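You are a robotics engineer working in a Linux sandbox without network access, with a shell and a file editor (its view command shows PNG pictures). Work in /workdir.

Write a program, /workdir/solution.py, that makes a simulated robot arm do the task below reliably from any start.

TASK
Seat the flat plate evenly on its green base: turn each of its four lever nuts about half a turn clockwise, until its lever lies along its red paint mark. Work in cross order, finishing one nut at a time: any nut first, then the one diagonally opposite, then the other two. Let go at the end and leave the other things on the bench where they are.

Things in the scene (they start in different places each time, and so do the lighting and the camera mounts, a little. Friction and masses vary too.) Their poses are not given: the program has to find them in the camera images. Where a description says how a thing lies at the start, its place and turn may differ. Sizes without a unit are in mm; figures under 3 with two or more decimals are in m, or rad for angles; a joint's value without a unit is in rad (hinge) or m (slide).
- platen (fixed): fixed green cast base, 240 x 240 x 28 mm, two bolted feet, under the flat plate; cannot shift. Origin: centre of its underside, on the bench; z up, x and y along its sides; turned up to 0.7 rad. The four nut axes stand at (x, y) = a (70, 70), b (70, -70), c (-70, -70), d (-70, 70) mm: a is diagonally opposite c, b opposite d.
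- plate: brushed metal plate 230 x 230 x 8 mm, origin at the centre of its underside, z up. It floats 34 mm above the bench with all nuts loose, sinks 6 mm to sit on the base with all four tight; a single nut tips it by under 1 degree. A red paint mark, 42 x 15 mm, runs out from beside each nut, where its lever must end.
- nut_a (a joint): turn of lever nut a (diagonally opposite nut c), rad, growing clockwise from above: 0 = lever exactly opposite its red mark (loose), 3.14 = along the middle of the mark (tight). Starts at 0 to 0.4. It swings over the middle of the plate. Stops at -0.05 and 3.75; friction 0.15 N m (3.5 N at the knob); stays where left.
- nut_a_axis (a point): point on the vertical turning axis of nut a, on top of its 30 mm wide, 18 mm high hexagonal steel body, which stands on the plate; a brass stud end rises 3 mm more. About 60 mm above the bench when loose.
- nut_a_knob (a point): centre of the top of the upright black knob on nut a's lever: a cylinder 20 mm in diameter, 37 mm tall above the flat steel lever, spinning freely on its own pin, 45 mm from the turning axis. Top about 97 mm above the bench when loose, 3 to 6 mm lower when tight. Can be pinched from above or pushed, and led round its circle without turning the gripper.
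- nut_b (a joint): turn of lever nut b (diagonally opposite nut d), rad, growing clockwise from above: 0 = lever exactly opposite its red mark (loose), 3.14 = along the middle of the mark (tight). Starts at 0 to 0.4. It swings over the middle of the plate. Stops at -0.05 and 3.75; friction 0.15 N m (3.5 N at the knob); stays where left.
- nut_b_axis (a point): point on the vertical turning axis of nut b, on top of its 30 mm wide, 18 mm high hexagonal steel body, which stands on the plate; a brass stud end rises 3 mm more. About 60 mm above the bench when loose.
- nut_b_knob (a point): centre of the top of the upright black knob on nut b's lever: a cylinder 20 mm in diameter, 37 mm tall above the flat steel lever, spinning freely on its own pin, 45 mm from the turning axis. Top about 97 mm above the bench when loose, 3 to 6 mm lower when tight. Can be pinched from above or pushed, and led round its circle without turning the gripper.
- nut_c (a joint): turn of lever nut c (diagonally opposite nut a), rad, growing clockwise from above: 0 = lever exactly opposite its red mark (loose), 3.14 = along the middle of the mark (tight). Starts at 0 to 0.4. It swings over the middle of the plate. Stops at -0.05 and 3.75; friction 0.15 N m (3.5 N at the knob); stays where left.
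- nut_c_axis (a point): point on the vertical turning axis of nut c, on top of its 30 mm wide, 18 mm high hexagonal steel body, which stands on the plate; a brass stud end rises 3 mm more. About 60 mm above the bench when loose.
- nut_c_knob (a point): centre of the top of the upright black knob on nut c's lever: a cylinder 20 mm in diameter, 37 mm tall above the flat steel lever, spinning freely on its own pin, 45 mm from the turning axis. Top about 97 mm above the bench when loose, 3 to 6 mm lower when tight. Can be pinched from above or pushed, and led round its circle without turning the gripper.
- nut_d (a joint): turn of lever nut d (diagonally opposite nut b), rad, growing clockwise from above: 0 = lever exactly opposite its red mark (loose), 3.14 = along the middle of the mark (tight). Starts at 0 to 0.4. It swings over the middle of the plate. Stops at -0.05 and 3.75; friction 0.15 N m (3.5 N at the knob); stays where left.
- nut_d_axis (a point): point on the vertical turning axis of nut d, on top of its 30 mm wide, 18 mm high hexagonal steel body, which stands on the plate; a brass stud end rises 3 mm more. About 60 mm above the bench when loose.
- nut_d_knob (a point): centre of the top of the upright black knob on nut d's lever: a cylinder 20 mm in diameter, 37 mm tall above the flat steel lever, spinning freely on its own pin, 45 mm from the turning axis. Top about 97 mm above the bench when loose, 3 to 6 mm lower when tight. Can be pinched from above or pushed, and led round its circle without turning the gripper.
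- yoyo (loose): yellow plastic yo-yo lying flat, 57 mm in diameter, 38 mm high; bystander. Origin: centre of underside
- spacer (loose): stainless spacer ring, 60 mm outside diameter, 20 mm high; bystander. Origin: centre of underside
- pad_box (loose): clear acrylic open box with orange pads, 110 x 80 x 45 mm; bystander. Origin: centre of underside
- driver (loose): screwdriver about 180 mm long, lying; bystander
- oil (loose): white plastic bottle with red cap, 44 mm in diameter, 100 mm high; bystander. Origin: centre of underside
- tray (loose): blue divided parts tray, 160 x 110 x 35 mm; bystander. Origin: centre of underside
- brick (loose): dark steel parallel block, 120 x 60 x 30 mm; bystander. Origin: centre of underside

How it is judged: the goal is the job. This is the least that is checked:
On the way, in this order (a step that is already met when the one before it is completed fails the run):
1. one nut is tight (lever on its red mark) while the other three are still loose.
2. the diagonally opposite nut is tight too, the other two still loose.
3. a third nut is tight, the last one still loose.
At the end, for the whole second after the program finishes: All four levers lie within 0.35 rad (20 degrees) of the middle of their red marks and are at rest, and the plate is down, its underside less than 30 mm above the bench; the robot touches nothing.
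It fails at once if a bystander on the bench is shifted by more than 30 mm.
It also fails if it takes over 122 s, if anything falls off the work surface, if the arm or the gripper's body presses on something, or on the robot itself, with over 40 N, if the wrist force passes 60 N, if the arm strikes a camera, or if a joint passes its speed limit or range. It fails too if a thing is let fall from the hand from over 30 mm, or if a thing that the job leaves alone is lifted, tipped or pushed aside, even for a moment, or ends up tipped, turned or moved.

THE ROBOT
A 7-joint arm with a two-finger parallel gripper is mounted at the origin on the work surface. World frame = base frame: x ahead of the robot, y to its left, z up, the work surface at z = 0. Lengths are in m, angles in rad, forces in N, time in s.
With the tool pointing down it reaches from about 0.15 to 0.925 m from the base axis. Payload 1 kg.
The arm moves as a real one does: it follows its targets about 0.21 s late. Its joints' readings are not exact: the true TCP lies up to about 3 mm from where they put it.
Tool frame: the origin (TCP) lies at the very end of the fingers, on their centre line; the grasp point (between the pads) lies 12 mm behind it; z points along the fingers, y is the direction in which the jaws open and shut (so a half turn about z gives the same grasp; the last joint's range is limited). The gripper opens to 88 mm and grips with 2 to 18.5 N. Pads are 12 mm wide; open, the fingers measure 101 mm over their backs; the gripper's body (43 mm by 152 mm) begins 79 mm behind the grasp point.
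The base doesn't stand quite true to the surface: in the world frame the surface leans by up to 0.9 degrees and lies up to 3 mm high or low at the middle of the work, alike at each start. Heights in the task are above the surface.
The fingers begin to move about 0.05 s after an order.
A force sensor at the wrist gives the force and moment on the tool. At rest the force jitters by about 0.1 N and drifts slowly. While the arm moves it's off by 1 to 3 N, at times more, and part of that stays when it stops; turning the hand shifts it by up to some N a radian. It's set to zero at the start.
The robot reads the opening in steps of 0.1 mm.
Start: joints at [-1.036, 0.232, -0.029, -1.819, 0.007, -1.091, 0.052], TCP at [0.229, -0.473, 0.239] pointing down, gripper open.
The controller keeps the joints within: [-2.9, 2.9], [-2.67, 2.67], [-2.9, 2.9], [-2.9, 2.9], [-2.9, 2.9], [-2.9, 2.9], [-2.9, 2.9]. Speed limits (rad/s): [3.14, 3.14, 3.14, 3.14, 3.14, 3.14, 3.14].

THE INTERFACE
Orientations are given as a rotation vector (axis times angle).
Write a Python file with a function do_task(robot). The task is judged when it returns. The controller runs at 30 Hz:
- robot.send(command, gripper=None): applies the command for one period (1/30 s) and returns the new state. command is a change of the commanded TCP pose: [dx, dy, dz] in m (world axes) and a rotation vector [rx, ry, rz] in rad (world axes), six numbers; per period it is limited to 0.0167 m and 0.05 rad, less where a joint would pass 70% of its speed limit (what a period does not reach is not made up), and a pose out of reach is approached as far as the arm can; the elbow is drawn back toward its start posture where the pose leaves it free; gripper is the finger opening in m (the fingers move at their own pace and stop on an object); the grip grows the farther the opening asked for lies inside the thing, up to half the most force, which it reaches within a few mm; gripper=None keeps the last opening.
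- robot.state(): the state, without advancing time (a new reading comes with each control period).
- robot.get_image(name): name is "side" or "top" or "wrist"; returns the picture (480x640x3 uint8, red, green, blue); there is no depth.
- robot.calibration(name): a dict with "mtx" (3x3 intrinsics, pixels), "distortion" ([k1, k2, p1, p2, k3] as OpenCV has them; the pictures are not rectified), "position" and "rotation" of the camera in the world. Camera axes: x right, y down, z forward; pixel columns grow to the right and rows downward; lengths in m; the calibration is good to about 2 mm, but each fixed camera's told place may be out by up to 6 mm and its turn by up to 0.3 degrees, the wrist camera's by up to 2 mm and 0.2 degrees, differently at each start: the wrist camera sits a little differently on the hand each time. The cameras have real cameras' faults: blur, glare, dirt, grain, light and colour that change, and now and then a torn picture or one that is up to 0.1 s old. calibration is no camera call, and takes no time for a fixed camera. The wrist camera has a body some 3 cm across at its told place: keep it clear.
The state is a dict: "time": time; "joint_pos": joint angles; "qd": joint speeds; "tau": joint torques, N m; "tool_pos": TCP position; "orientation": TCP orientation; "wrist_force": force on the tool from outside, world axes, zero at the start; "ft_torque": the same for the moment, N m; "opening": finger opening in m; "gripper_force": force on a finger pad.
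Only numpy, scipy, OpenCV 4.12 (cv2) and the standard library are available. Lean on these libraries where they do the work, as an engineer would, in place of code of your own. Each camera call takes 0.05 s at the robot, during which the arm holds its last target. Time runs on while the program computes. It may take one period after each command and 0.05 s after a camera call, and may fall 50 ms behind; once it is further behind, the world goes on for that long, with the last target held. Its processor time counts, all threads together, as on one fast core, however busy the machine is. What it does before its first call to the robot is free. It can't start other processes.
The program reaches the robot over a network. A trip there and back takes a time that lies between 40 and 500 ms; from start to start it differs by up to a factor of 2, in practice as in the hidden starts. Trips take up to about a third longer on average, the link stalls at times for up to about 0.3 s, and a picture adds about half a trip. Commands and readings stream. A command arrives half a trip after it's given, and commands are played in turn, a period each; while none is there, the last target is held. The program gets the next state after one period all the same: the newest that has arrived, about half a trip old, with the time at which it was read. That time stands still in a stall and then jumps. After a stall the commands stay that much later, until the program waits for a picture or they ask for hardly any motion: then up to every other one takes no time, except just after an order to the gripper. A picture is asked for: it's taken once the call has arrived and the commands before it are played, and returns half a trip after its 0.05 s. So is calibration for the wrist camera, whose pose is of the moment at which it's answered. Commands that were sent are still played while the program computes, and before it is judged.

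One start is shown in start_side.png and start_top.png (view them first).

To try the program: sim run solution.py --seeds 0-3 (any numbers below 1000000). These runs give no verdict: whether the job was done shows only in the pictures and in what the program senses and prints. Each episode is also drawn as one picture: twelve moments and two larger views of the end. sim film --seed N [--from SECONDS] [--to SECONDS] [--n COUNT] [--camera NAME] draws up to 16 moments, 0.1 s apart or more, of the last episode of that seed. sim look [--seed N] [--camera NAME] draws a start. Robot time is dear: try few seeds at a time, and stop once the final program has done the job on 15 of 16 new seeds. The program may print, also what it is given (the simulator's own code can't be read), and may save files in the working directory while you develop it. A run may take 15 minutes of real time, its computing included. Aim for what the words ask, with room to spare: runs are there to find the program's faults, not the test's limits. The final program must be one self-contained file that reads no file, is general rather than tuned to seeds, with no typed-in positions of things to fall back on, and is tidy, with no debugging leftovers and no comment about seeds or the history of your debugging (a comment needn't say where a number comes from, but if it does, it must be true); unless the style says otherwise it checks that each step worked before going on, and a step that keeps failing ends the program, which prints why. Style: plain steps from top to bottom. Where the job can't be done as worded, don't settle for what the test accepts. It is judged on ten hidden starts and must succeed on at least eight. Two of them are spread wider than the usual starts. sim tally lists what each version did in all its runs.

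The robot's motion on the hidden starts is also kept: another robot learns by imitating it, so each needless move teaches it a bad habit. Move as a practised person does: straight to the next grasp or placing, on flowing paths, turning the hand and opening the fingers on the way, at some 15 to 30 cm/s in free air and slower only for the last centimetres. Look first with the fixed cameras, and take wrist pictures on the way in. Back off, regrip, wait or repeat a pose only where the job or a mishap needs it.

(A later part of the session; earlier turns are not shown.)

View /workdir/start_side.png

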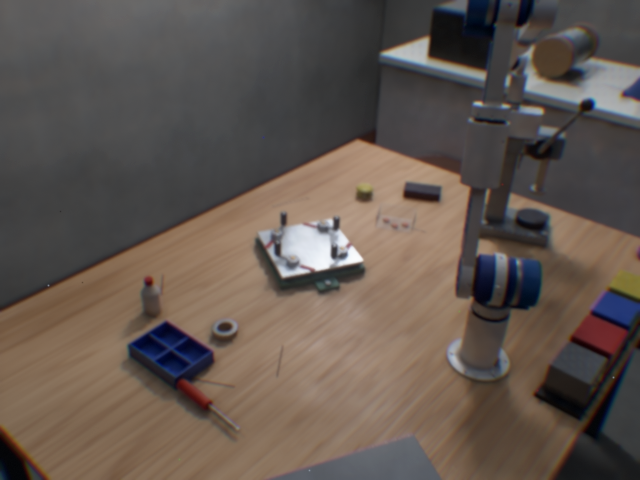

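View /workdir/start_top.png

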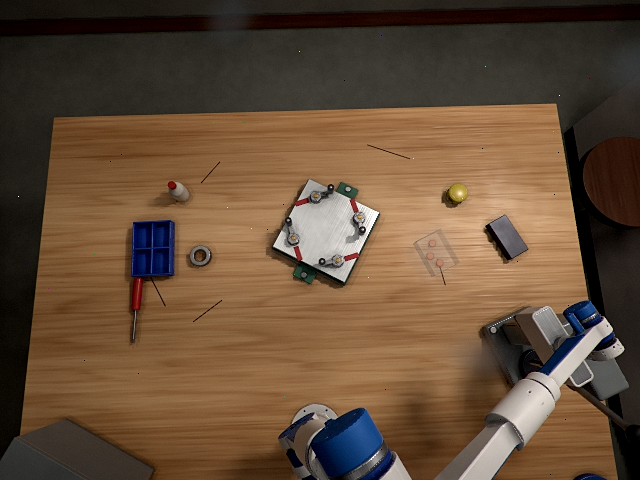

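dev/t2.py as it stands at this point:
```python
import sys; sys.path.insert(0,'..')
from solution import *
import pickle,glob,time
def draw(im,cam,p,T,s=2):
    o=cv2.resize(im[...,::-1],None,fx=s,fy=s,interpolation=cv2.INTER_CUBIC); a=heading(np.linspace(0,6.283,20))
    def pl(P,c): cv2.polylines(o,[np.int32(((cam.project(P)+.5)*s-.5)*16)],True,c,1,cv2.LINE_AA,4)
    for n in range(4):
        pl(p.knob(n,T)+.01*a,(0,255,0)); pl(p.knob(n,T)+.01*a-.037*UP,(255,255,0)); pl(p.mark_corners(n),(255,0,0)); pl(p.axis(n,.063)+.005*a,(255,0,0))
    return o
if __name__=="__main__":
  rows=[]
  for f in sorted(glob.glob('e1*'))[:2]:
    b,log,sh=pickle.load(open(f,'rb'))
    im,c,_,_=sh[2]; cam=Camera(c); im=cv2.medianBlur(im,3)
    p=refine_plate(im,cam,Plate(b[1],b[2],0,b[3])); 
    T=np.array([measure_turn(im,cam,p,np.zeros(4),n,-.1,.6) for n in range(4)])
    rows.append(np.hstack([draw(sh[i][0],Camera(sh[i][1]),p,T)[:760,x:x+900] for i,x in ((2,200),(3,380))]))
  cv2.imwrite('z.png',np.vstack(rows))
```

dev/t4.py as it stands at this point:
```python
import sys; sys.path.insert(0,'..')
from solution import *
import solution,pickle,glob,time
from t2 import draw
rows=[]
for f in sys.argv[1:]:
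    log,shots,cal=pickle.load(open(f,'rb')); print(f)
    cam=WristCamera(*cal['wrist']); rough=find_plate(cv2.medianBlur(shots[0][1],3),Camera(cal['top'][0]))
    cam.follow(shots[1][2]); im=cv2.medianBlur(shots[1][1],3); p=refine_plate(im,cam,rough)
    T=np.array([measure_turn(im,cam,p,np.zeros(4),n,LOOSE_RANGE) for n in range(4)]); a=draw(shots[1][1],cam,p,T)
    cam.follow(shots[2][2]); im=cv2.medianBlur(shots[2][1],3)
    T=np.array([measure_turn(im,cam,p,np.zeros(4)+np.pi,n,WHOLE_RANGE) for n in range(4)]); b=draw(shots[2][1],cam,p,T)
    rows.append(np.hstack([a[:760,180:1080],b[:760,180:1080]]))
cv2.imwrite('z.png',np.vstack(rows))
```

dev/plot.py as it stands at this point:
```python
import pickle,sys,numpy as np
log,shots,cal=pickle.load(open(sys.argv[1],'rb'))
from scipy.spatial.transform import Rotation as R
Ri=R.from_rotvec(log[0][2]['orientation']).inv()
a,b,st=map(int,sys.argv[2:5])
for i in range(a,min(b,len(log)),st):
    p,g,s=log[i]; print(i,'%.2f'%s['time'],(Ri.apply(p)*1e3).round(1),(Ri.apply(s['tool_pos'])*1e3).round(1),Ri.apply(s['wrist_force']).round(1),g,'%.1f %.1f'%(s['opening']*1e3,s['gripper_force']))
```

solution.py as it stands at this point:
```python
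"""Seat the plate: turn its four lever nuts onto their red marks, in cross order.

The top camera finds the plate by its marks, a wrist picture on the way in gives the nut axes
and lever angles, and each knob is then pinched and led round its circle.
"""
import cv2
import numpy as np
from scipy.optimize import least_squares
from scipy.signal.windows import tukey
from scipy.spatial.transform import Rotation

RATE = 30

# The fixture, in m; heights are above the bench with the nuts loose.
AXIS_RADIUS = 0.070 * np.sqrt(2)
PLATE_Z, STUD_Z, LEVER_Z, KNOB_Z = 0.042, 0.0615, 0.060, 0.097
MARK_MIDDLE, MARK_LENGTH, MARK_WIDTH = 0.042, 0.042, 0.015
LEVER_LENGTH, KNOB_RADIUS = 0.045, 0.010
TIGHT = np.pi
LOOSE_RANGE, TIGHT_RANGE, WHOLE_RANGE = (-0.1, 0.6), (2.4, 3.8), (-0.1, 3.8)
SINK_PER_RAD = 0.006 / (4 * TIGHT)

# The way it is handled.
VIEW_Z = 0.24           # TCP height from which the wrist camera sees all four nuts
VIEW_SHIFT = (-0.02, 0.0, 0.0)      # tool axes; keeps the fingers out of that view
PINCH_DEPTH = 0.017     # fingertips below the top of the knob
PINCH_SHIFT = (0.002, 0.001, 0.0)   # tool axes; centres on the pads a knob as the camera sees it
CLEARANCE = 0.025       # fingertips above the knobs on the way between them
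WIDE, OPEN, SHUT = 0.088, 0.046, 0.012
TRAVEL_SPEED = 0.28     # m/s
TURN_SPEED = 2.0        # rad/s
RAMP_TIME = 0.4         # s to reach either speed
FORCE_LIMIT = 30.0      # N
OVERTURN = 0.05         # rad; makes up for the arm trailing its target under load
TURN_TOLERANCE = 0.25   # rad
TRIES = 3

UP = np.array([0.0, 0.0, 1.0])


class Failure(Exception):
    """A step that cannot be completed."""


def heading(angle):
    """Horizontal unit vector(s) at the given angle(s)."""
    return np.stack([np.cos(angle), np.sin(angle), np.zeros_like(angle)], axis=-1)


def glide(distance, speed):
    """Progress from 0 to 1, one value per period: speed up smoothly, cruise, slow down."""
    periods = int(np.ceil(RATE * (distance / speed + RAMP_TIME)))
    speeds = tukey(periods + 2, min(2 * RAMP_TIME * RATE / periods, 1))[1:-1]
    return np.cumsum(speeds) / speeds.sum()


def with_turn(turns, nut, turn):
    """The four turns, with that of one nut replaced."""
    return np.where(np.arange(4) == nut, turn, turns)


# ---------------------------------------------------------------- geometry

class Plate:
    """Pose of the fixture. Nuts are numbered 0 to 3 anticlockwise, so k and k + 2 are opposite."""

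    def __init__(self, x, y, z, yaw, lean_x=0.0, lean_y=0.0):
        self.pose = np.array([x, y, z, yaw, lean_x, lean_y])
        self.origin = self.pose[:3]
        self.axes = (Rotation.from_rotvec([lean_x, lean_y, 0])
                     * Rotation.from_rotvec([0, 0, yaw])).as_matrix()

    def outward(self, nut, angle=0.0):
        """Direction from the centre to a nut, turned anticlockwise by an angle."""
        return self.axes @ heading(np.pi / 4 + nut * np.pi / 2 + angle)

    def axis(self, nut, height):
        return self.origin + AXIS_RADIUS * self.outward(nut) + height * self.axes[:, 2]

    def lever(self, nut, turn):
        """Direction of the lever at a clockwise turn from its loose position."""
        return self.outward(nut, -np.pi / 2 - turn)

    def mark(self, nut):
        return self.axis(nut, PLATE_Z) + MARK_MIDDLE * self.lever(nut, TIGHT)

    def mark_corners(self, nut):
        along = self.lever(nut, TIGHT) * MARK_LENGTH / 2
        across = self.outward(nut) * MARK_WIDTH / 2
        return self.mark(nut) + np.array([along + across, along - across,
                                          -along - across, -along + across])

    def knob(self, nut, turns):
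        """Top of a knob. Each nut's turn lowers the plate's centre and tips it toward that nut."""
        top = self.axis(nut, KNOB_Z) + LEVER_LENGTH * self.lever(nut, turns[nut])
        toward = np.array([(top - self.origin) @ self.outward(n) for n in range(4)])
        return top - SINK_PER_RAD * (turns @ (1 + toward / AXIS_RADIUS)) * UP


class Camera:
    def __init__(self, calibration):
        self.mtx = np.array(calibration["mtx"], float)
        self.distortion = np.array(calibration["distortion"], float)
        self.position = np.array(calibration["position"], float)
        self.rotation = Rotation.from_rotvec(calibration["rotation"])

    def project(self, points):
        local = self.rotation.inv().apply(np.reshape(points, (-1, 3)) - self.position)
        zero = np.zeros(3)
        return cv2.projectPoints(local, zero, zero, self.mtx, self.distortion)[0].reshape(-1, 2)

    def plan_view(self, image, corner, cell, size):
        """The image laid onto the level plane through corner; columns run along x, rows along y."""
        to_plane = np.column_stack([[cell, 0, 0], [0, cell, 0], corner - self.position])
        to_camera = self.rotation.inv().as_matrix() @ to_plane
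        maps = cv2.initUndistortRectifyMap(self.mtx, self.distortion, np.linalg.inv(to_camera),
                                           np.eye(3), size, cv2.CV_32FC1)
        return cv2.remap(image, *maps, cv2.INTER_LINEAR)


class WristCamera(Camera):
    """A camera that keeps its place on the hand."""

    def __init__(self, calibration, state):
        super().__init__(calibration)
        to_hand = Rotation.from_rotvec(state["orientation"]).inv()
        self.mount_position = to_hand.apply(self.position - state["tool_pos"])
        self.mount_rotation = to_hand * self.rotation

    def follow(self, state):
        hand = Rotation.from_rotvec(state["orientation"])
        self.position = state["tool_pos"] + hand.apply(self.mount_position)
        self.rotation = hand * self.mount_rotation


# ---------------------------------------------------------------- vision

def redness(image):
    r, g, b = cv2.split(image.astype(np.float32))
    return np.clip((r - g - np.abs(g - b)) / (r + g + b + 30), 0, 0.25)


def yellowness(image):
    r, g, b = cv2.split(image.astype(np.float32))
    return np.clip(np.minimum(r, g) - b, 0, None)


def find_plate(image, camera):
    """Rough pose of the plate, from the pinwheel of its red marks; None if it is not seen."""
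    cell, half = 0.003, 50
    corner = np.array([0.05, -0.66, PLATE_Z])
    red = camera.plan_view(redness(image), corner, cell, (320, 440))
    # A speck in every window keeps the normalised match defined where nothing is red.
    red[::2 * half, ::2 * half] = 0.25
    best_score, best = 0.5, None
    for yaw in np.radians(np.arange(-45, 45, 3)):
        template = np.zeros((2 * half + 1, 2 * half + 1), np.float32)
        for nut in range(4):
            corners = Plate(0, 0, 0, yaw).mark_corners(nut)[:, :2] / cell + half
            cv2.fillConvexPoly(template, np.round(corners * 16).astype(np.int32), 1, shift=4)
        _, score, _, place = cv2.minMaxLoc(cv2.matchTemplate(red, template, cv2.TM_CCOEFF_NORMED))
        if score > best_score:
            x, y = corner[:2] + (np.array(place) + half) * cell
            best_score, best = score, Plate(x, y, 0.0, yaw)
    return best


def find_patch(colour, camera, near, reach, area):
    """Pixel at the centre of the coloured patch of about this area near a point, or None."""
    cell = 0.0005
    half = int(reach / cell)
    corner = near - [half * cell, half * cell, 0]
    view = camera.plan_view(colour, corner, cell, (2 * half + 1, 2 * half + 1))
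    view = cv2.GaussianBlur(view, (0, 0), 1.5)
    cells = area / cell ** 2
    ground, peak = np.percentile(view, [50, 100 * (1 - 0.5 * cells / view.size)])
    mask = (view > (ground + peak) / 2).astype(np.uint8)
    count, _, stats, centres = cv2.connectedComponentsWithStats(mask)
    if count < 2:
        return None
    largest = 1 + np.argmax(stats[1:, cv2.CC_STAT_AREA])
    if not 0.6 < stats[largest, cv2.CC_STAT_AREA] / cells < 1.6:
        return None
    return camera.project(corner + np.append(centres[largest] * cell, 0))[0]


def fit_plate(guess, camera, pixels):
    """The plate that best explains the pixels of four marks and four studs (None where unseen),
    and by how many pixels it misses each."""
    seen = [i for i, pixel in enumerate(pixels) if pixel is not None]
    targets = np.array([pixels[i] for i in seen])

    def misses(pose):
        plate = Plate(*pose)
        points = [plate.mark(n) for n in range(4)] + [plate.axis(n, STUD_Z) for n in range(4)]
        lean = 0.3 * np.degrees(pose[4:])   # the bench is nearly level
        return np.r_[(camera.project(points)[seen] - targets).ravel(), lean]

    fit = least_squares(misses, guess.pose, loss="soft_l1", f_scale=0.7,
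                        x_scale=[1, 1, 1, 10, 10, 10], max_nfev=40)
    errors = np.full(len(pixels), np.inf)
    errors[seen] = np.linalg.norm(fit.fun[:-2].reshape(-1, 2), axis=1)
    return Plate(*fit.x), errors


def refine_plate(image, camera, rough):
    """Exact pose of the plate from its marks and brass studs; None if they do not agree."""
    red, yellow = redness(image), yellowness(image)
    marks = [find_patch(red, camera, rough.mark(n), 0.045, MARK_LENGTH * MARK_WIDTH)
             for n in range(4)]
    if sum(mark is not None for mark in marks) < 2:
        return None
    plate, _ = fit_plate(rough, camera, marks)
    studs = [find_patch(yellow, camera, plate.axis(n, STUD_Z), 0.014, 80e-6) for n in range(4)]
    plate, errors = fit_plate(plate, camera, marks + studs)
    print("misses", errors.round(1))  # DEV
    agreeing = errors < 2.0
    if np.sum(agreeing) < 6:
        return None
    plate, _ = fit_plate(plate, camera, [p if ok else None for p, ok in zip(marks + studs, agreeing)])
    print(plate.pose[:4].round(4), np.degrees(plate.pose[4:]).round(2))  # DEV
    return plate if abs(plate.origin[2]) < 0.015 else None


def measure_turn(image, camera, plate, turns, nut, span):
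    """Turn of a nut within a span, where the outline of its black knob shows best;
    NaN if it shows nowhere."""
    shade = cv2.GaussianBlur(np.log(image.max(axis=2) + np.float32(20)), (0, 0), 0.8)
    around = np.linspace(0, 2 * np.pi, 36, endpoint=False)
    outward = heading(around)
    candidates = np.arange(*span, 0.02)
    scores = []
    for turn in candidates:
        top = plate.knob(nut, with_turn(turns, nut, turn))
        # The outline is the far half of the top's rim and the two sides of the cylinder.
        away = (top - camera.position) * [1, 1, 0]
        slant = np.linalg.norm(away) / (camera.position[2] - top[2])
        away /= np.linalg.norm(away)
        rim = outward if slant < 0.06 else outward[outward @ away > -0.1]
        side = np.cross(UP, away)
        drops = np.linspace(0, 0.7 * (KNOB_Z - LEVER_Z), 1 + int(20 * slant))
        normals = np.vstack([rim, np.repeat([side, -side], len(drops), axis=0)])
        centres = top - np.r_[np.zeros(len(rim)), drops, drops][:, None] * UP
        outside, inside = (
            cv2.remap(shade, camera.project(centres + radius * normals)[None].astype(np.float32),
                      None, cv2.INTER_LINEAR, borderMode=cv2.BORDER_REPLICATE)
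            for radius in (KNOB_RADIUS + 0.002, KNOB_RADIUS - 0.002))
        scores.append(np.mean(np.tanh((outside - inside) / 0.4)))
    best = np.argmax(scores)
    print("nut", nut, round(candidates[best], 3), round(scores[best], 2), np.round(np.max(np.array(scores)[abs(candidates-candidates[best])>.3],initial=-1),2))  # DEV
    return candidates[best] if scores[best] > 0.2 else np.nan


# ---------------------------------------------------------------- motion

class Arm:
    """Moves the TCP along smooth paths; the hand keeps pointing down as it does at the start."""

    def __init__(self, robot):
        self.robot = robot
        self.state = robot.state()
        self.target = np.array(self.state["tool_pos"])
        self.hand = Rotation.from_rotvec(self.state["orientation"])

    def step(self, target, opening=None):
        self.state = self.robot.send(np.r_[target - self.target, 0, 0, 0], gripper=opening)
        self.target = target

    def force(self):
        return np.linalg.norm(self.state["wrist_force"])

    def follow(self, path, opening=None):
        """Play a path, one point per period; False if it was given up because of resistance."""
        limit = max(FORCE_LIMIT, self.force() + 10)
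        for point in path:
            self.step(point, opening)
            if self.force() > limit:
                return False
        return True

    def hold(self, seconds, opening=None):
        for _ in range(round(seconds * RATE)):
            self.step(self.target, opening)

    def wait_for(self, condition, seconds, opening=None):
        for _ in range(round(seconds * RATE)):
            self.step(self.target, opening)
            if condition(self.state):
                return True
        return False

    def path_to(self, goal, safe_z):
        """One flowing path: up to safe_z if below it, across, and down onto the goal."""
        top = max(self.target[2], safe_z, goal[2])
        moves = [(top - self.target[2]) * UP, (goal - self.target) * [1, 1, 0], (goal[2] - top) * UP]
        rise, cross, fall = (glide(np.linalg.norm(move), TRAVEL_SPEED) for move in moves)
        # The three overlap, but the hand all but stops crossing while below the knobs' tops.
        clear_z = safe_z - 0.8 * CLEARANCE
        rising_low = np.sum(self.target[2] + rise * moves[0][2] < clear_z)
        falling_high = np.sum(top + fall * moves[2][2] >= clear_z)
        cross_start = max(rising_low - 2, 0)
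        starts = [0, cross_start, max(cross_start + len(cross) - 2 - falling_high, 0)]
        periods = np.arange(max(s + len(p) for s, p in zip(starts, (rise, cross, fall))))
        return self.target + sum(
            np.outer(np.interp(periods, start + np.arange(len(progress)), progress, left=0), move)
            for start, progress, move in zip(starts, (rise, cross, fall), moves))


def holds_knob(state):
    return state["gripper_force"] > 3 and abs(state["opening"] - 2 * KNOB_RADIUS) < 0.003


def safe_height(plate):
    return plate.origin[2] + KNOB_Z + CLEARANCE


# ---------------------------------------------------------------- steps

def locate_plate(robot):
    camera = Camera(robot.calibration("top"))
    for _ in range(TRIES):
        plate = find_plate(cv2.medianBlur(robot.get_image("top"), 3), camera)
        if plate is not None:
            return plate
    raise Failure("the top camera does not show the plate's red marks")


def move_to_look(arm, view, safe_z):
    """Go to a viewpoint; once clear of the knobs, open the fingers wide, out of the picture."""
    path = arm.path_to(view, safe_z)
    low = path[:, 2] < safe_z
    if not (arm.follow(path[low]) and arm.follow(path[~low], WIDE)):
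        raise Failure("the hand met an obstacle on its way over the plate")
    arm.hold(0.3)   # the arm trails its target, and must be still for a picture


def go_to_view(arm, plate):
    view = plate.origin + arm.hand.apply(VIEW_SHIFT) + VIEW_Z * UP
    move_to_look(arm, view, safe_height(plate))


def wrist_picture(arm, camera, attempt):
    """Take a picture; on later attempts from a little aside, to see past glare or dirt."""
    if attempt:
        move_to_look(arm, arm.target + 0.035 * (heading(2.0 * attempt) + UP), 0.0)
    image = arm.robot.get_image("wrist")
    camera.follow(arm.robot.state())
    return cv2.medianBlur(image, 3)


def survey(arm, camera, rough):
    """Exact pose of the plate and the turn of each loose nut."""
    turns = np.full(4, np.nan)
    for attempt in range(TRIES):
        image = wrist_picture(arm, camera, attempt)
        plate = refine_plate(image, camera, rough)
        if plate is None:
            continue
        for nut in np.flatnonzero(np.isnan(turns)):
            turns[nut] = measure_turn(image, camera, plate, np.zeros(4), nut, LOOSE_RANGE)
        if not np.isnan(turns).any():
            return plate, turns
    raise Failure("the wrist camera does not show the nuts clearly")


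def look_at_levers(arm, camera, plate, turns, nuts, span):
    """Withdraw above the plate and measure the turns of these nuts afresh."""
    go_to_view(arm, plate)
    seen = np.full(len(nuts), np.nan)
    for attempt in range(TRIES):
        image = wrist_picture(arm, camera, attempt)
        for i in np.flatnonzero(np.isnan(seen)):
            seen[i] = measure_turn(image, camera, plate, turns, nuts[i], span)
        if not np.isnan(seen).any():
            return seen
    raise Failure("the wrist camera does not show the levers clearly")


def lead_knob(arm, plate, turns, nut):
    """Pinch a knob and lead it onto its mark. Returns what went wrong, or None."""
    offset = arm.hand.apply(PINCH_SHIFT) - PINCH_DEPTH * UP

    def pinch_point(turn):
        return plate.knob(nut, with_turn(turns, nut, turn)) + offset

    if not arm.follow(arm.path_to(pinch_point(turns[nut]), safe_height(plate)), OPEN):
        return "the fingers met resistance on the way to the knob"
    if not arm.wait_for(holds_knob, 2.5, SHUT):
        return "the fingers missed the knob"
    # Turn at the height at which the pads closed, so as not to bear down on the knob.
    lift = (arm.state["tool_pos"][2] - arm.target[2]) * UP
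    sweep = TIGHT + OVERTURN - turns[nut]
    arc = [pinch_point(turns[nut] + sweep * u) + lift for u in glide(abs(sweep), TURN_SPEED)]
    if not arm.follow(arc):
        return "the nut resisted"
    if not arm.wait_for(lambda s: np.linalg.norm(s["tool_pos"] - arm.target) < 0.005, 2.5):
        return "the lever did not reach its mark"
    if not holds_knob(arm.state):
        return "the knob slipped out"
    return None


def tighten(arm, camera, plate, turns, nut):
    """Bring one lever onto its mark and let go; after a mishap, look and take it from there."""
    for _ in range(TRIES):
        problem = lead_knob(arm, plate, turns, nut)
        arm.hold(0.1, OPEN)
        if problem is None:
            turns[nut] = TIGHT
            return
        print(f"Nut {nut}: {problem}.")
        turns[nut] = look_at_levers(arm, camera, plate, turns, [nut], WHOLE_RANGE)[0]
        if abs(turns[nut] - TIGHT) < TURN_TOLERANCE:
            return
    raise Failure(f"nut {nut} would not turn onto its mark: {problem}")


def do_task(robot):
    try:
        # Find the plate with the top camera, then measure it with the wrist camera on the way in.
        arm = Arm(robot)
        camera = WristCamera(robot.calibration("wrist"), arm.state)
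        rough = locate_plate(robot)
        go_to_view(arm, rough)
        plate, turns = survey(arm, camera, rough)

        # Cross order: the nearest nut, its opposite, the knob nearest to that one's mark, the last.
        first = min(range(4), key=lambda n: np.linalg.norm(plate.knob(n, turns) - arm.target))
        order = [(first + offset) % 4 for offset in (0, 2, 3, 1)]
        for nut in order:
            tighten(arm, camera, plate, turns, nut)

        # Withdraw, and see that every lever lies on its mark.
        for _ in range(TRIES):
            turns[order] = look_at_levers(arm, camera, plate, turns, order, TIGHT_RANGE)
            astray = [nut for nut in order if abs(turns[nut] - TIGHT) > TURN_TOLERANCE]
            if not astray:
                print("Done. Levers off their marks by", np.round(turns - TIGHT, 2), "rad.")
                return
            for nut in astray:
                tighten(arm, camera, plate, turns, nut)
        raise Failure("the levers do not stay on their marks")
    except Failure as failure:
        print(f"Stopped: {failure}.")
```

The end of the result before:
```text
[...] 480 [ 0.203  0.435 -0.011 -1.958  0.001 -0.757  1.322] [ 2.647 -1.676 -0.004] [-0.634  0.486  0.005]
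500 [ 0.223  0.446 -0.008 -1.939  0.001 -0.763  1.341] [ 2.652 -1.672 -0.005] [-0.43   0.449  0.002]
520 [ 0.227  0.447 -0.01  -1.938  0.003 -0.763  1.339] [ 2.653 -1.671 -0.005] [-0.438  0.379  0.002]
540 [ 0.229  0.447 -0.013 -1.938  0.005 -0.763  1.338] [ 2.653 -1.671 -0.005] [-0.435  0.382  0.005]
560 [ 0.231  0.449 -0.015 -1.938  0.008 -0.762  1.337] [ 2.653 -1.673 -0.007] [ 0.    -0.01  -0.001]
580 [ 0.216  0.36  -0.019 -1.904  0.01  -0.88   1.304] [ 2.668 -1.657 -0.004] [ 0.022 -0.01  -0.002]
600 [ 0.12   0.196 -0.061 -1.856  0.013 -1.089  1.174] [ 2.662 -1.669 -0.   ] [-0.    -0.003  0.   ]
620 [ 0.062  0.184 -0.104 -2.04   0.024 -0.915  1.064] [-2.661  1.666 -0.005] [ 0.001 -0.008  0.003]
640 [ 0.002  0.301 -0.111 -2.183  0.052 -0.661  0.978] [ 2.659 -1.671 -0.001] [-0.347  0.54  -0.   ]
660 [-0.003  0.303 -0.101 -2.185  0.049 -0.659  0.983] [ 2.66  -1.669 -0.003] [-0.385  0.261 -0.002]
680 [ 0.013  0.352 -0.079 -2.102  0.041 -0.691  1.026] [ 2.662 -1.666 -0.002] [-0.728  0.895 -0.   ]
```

```bash
cd /workdir/dev; cat > t7.py <<'E'
import sys; sys.path.insert(0,'..')
src=open('../solution.py').read().replace("    mask = (view >","    print(round(float(peak-ground),3),end=' ')\n    mask = (view >")
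exec(src)
import pickle,glob
for f in sorted(glob.glob('run_*.pkl')):
    log,shots,cal=pickle.load(open(f,'rb'))
    cam=WristCamera(*cal['wrist']); rough=find_plate(cv2.medianBlur(shots[0][1],3),Camera(cal['top'][0]))
    cam.follow(shots[1][2]); im=cv2.medianBlur(shots[1][1],3); p=refine_plate(im,cam,rough)
E
python3 t7.py
```

```text
0.201 0.181 0.098 0.155 28.408 25.513 18.241 26.042 misses [1.1 0.5 0.5 0.7 0.6 0.6 0.2 0.4]
[0.5446 0.1083 0.0015 0.5083] [ 0.91 -0.03]
0.013 0.177 0.245 0.161 1.982 60.255 57.129 63.709 misses [3.8 0.3 0.4 1.4 1.7 0.4 0.6 0.2]
[ 5.648e-01  5.870e-02 -3.000e-04  5.485e-01] [-1.07  0.29]
0.239 0.234 0.244 0.166 52.428 53.293 42.78 57.343 misses [0.1 0.7 0.1 0.2 0.1 0.3 0.4 0.1]
[ 0.5615 -0.009   0.0025 -0.5442] [0.89 0.1 ]
0.147 0.236 0.241 0.248 60.984 41.075 41.069 40.731 misses [0.1 0.5 0.2 0.3 0.1 0.4 0.3 0.6]
[ 0.5426 -0.0042  0.0025 -0.3282] [ 0.42 -0.31]
0.22 0.231 0.235 0.245 42.842 37.243 43.155 52.378 misses [0.9 0.2 0.3 0.2 0.3 0.5 0.2 0.2]
[ 0.5129 -0.0148  0.0018  0.1636] [ 0.91 -0.  ]
0.154 0.229 0.237 0.246 42.738 33.065 30.18 29.601 misses [0.4 0.4 0.6 0.2 0.2 0.5 0.4 0.5]
[ 5.530e-01 -6.750e-02  4.000e-04 -6.673e-01] [ 0.29 -0.1 ]
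0.179 0.23 0.237 0.233 47.752 27.957 33.743 30.259 misses [0.8 0.2 0.8 0.6 0.3 0.4 0.5 0.5]
[ 0.5322  0.1239  0.0031 -0.5749] [0.53 0.11]
0.225 0.228 0.242 0.243 44.76 38.532 40.336 49.388 misses [0.6 1.4 0.1 0.3 0.2 0.5 0.4 0.1]
[ 0.5817  0.0827  0.0012 -0.2474] [0.77 0.21]
0.185 0.094 0.203 0.233 26.199 26.953 32.932 26.869 misses [0.4 0.1 1.9 0.4 0.4 0.2 0.7 0.7]
[ 0.5594 -0.0345  0.0021  0.2939] [ 0.71 -0.41]
0.233 0.235 0.194 0.227 27.155 26.697 40.054 30.154 misses [0.2 0.3 0.6 0.7 0.5 0.3 0.2 0.6]
[ 0.5055 -0.116   0.0015  0.0325] [ 0.72 -0.46]
```

```bash
cd /workdir; python3 - <<'E'
s=open('solution.py').read()
def rep(a,b):
    global s
    assert s.count(a)==1,a
    s=s.replace(a,b)
def between(a,b,new):
    global s
    i=s.index(a); j=s.index(b,i) if b else len(s)
    s=s[:i]+new+s[j:]
rep('''near, reach, area):
    """Pixel at the centre of the coloured patch of about this area near a point, or None."""''','''near, reach, area, contrast):
    """Pixel at the centre of the coloured patch of about this area near a point; None if there
    is none, or if it is washed out."""''')
rep("    if count < 2:","    if count < 2 or peak - ground < contrast:")
rep('''rough.mark(n), 0.045, MARK_LENGTH * MARK_WIDTH)
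''','''rough.mark(n), reach=0.045, area=MARK_AREA, contrast=0.05)
''')
rep("plate.axis(n, STUD_Z), 0.014, 80e-6) for n in range(4)]","plate.axis(n, STUD_Z), reach=0.014, area=STUD_AREA,\n                        contrast=10) for n in range(4)]")
rep("LEVER_LENGTH, KNOB_RADIUS =","MARK_AREA, STUD_AREA = MARK_LENGTH * MARK_WIDTH, 80e-6\nLEVER_LENGTH, KNOB_RADIUS =")
rep("np.sum(agreeing) < 6","np.sum(agreeing) < 5")
rep("(-0.1, 0.6)","(-0.1, 0.7)")
rep("FORCE_LIMIT = 30.0 ","GIVE = 0.0002           # m/s per N; how the hand yields to a vertical load while turning\nFORCE_LIMIT = 30.0 ")
between("    offset = arm.hand.apply(PINCH_SHIFT)",'        return "the lever did not','''    offset = arm.hand.apply(PINCH_SHIFT) - PINCH_DEPTH * UP

    def pinch_point(turn):
        return plate.knob(nut, with_turn(turns, nut, turn)) + offset

    def arc():
        """Round the axis from the height at which the pads closed, yielding vertically, and
        on at the end for as long as the arm takes to catch up."""
        lift = arm.state["tool_pos"][2] - arm.target[2]
        sweep = TIGHT + OVERTURN - turns[nut]
        for progress in np.r_[glide(abs(sweep), TURN_SPEED), np.ones(round(LAG * RATE))]:
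            lift += GIVE * arm.state["wrist_force"][2] / RATE
            yield pinch_point(turns[nut] + sweep * progress) + lift * UP

    def arrived(state):
        return np.linalg.norm((state["tool_pos"] - arm.target)[:2]) < 0.009

    if not arm.follow(arm.path_to(pinch_point(turns[nut]), safe_height(plate)), OPEN):
        return "the fingers met resistance on the way to the knob"
    if not arm.wait_for(holds_knob, 2.5, SHUT):
        return "the fingers missed the knob"
    if not arm.follow(arc()):
        return "the nut resisted"
    if not arm.wait_for(arrived, 2.0):
''')
rep("RATE = 30\n","RATE = 30               # Hz\nLAG = 0.3               # s for the arm to come to rest after its target does\n")
rep("arm.hold(0.3)   # the arm trails its target, and must be still for a picture","arm.hold(LAG)")
open('dev/dbg.py','w').write(s)
open('solution.py','w').write(''.join(l for l in s.splitlines(True) if '# DEV' not in l))
E
cat dev/dbg.py dev/wrap.py > dev/s.py; sim run dev/s.py --seeds 24-26
# mishap injection: wrong first angle (miss) and a forced let-go mid-arc
python3 - <<'E'
s=open('dev/dbg.py').read()
s=s.replace("        first = min(","        turns[0] += 0.9\n        first = min(")
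s=s.replace("            yield pinch_point(","            if nut==2 and turns[nut]<0.6 and progress>0.4: arm.step(arm.target, 0.04); lift+=0.002*(lift<0.03)\n            yield pinch_point(")
open('dev/s2.py','w').write(s+open('dev/wrap.py').read())
E
sim run dev/s2.py --seeds 30
```

```text
seed 24: ran (39.63 s, 0.48 s of it while the program computed)
  peaks (forces smoothed over 0.04 s; joint_speed as a share of its limit): {'wrist_N': 12.54, 'joint_speed': 0.2}
  printed:
    misses [inf 0.7 0.4 0.8 inf 0.  0.4 0.5]
    [0.5651 0.0595 0.0007 0.5484] [-0.21 -0.09]
    nut 0 0.12 0.31 0.16
    nut 1 0.32 0.6 0.14
    nut 2 0.14 0.59 0.06
    nut 3 0.28 0.8 0.22
    nut 1 3.1 0.77 0.26
    nut 3 3.22 0.52 0.21
    nut 0 2.86 0.43 0.25
    nut 2 3.08 0.82 0.23
    Nut 0: the fingers missed the knob.
    nut 0 2.84 0.44 0.22
    Nut 0: the fingers missed the knob.
    nut 0 3.08 0.52 0.39
    nut 1 3.08 0.58 0.24
    nut 3 3.24 0.52 0.17
    nut 0 3.08 0.51 0.4
    nut 2 3.12 0.84 0.2
    Done. Levers off their marks by [-0.06 -0.06 -0.02  0.1 ] rad.
    run_53956260
    Fxy,Fz,minopen [([7.0, 4.0], 19.7), ([7.0, 2.0], 19.7), ([6.0, 11.0], 19.8), ([6.0, 2.0], 19.8)] free 2.0
seed 25: ran (26.37 s, 0.28 s of it while the program computed)
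  peaks (forces smoothed over 0.04 s; joint_speed as a share of its limit): {'wrist_N': 9.07, 'joint_speed': 0.2}
  printed:
    misses [0.9 0.2 0.3 0.2 0.3 0.5 0.2 0.2]
    [ 0.5129 -0.0148  0.0018  0.1636] [0.91 0.01]
    nut 0 0.12 0.85 0.4
    nut 1 0.08 0.7 0.28
    nut 2 0.1 0.52 0.13
    nut 3 0.14 0.9 0.34
    nut 1 3.14 0.65 0.31
    nut 3 3.18 0.68 0.15
    nut 0 3.2 0.67 0.35
    nut 2 3.12 0.83 0.24
    Done. Levers off their marks by [ 0.06 -0.   -0.02  0.04] rad.
    run_69448051
    Fxy,Fz,minopen [([6.0, 3.0], 19.7), ([6.0, 3.0], 19.7), ([5.0, 8.0], 19.7), ([6.0, 3.0], 19.8)] free 2.0
seed 26: ran (27.86 s, 0.28 s of it while the program computed)
  peaks (forces smoothed over 0.04 s; joint_speed as a share of its limit): {'wrist_N': 8.03, 'joint_speed': 0.2}
  printed:
    misses [0.4 0.1 1.9 0.4 0.4 0.2 0.7 0.7]
    [ 0.5594 -0.0345  0.0021  0.294 ] [ 0.7  -0.41]
    nut 0 0.1 0.68 0.25
    nut 1 0.16 0.69 0.23
    nut 2 0.2 0.53 0.11
    nut 3 0.26 0.77 0.2
    nut 1 3.2 0.32 0.3
    nut 3 3.2 0.27 0.07
    nut 0 3.22 0.72 0.09
    nut 2 3.12 0.73 0.18
    Done. Levers off their marks by [ 0.08  0.06 -0.02  0.06] rad.
    run_78709167
    Fxy,Fz,minopen [([5.0, 2.0], 19.7), ([5.0, 3.0], 19.7), ([5.0, 7.0], 19.7), ([5.0, 3.0], 19.8)] free 2.0
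seed 24 drawn, picture: /workdir/pics/film_21_24.png
seed 25 drawn, picture: /workdir/pics/film_21_25.png
seed 26 drawn, picture: /workdir/pics/film_21_26.png
3 run
seed 30: ran (36.69 s, 0.39 s of it while the program computed)
  peaks (forces smoothed over 0.04 s; joint_speed as a share of its limit): {'wrist_N': 27.72, 'joint_speed': 0.2}
  printed:
    misses [0.6 0.2 0.1 0.5 0.1 0.4 0.1 0.2]
    [ 0.5241 -0.0315  0.      0.1266] [ 0.99 -0.3 ]
    nut 0 0.06 0.74 0.4
    nut 1 0.34 0.65 0.31
    nut 2 0.08 0.72 0.13
    nut 3 0.42 0.94 0.1
    Nut 0: the knob slipped out.
    nut 0 0.38 0.72 0.2
    Nut 2: the knob slipped out.
    nut 2 1.0 0.6 0.1
    nut 1 3.16 0.66 0.3
    nut 3 3.18 0.39 0.16
    nut 0 3.1 0.56 0.25
    nut 2 3.1 0.85 0.38
    Done. Levers off their marks by [-0.04  0.02 -0.04  0.04] rad.
    run_67774092
    Fxy,Fz,minopen [([6.0, 3.0], 19.7), ([5.0, 2.0], 19.8), ([5.0, 27.0], 12.1), ([5.0, 7.0], 19.7), ([5.0, 2.0], 19.8), ([5.0, 3.0], 19.8)] free 25.7
seed 30 drawn, picture: /workdir/pics/film_22_30.png
1 run
```

```bash
cd /workdir/dev; cat > t4.py <<'E'
import sys; sys.path.insert(0,'..')
from solution import *
import solution,pickle,glob,time
from t2 import draw
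T_=[]
for f,i in (('53956260',2),('53956260',5),('78709167',2),('52813784',2)):
    log,shots,cal=pickle.load(open(f'run_{f}.pkl','rb')); print(f)
    cam=WristCamera(*cal['wrist']); rough=find_plate(cv2.medianBlur(shots[0][1],3),Camera(cal['top'][0]))
    cam.follow(shots[1][2]); im=cv2.medianBlur(shots[1][1],3); p=refine_plate(im,cam,rough)
    cam.follow(shots[i][2]); im=cv2.medianBlur(shots[i][1],3)
    T=np.array([measure_turn(im,cam,p,np.zeros(4)+np.pi,n,TIGHT_RANGE) for n in range(4)]); print(T)
    p=Plate(*(p.pose+[0,0,-.006,0,0,0])); k=p.knob; p.knob=lambda n,T:k(n,T)+.006*UP
    T_.append(draw(shots[i][1],cam,p,T)[:760,180:1080])
cv2.imwrite('z.png',np.vstack([np.hstack(T_[:2]),np.hstack(T_[2:])]))
E
python3 t4.py; python3 plot.py run_53956260.pkl 650 860 8
```

View /workdir/dev/z.png

```text
53956260
[2.86 3.1  3.08 3.22]
53956260
[3.08 3.08 3.12 3.24]
78709167
[3.22 3.2  3.12 3.2 ]
52813784
[3.16 3.12 3.14 3.18]
650 23.51 [ 297.2 -504.9 -115.2] [ 299.3 -506.4  -77. ] [-5.8  1.1  0.9] 0.046 19.8 9.3
658 23.75 [ 249.  -516.4 -185.4] [ 301.5 -506.6  -77.4] [-0.5  0.3 -0.3] 0.088 22.8 0.2
666 23.99 [ 187.8 -531.  -236.9] [ 303.1 -505.3  -79.4] [-0.4 -0.3  0.5] 0.088 45.6 0.0
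674 24.31 [ 172.4 -534.6 -240.8] [ 295.2 -505.  -123.2] [ 0.3 -1.   0.6] 0.088 69.3 0.0
682 24.57 [ 172.4 -534.6 -240.8] [ 249.1 -517.3 -188.7] [0.1 0.1 0.3] 0.088 87.9 0.0
690 25.73 [ 152.  -540.4 -217.6] [ 172.7 -534.7 -241.2] [-0.2 -0.1 -0.2] 0.046 88.0 0.0
698 26.00 [ 106.4 -553.3 -148.8] [ 172.8 -534.6 -241.2] [-0.3 -0.1 -0.4] 0.046 77.8 0.0
706 26.27 [  99.9 -555.1  -86. ] [ 165.  -538.2 -232.8] [0.1 0.7 0.1] 0.046 46.4 0.0
714 26.48 [ 100.  -555.1  -74.6] [ 133.9 -546.8 -192.1] [-0.3  0.1 -0. ] 0.012 46.0 0.0
722 26.79 [ 100.  -555.1  -74.6] [ 103.1 -555.1 -115.5] [-0.6 -0.5  0.4] 0.012 46.0 0.0
730 27.08 [ 100.  -555.1  -74.6] [  99.9 -555.2  -78.8] [-0.4  0.   0.6] 0.012 33.0 0.0
738 27.34 [ 100.  -555.1  -74.6] [ 100.6 -555.7  -76.1] [-0.3 -0.3 -0.1] 0.012 12.2 0.2
746 27.62 [ 100.  -555.1  -74.6] [ 100.7 -555.3  -75.3] [ 0.1 -0.5 -0.8] 0.012 12.1 0.3
754 27.86 [ 100.  -555.1  -74.6] [ 100.7 -554.9  -75. ] [ 0.3 -0.5 -1.5] 0.012 12.1 0.4
762 28.12 [ 100.  -555.1  -74.6] [ 100.6 -554.7  -74.9] [ 0.2 -0.6 -1.5] 0.012 12.1 0.5
770 28.42 [ 100.  -555.1  -74.6] [ 100.7 -554.8  -74.8] [ 0.4 -0.5 -1. ] 0.012 12.1 0.6
778 28.68 [ 100.  -555.1  -74.6] [ 100.6 -554.9  -74.9] [ 0.7 -0.7 -0.9] 0.012 12.1 0.6
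786 28.95 [ 100.  -555.1  -74.6] [ 100.5 -555.   -74.9] [ 0.7 -0.8 -0.3] 0.012 12.1 0.6
794 29.12 [  99.9 -555.1  -78.6] [ 100.5 -555.   -74.9] [ 0.6 -0.6 -0. ] 0.046 12.1 0.6
802 29.47 [ 110.2 -552.2 -130.9] [ 100.5 -555.   -74.9] [ 0.8 -0.8 -0.2] 0.088 12.1 0.6
810 29.76 [ 157.5 -538.8 -202.1] [  99.5 -554.4  -74.9] [-0.5 -0.4  0.6] 0.088 44.5 0.0
818 29.94 [ 172.4 -534.6 -240.1] [ 100.2 -553.9  -88.5] [ 0.1 -0.2  0.3] 0.088 46.0 0.0
826 30.27 [ 172.4 -534.6 -240.8] [ 132.  -546.9 -165.2] [-0.8 -0.  -0.5] 0.088 86.6 0.0
834 31.18 [ 165.1 -536.7 -233.7] [ 173.4 -534.2 -241. ] [-0.1 -0.2  0.3] 0.046 88.0 0.0
842 31.46 [ 117.3 -550.1 -175.6] [ 173.  -534.5 -241.2] [-0.1 -0.1  0.4] 0.046 88.0 0.0
850 31.73 [ 100.7 -554.8 -105.2] [ 172.1 -535.9 -240.8] [ 0.4 -0.  -0.1] 0.046 58.6 0.0
858 31.98 [ 100.8 -554.8  -74.8] [ 142.2 -544.7 -207.5] [ 0.5 -0.1 -0.2] 0.046 46.1 0.0
```

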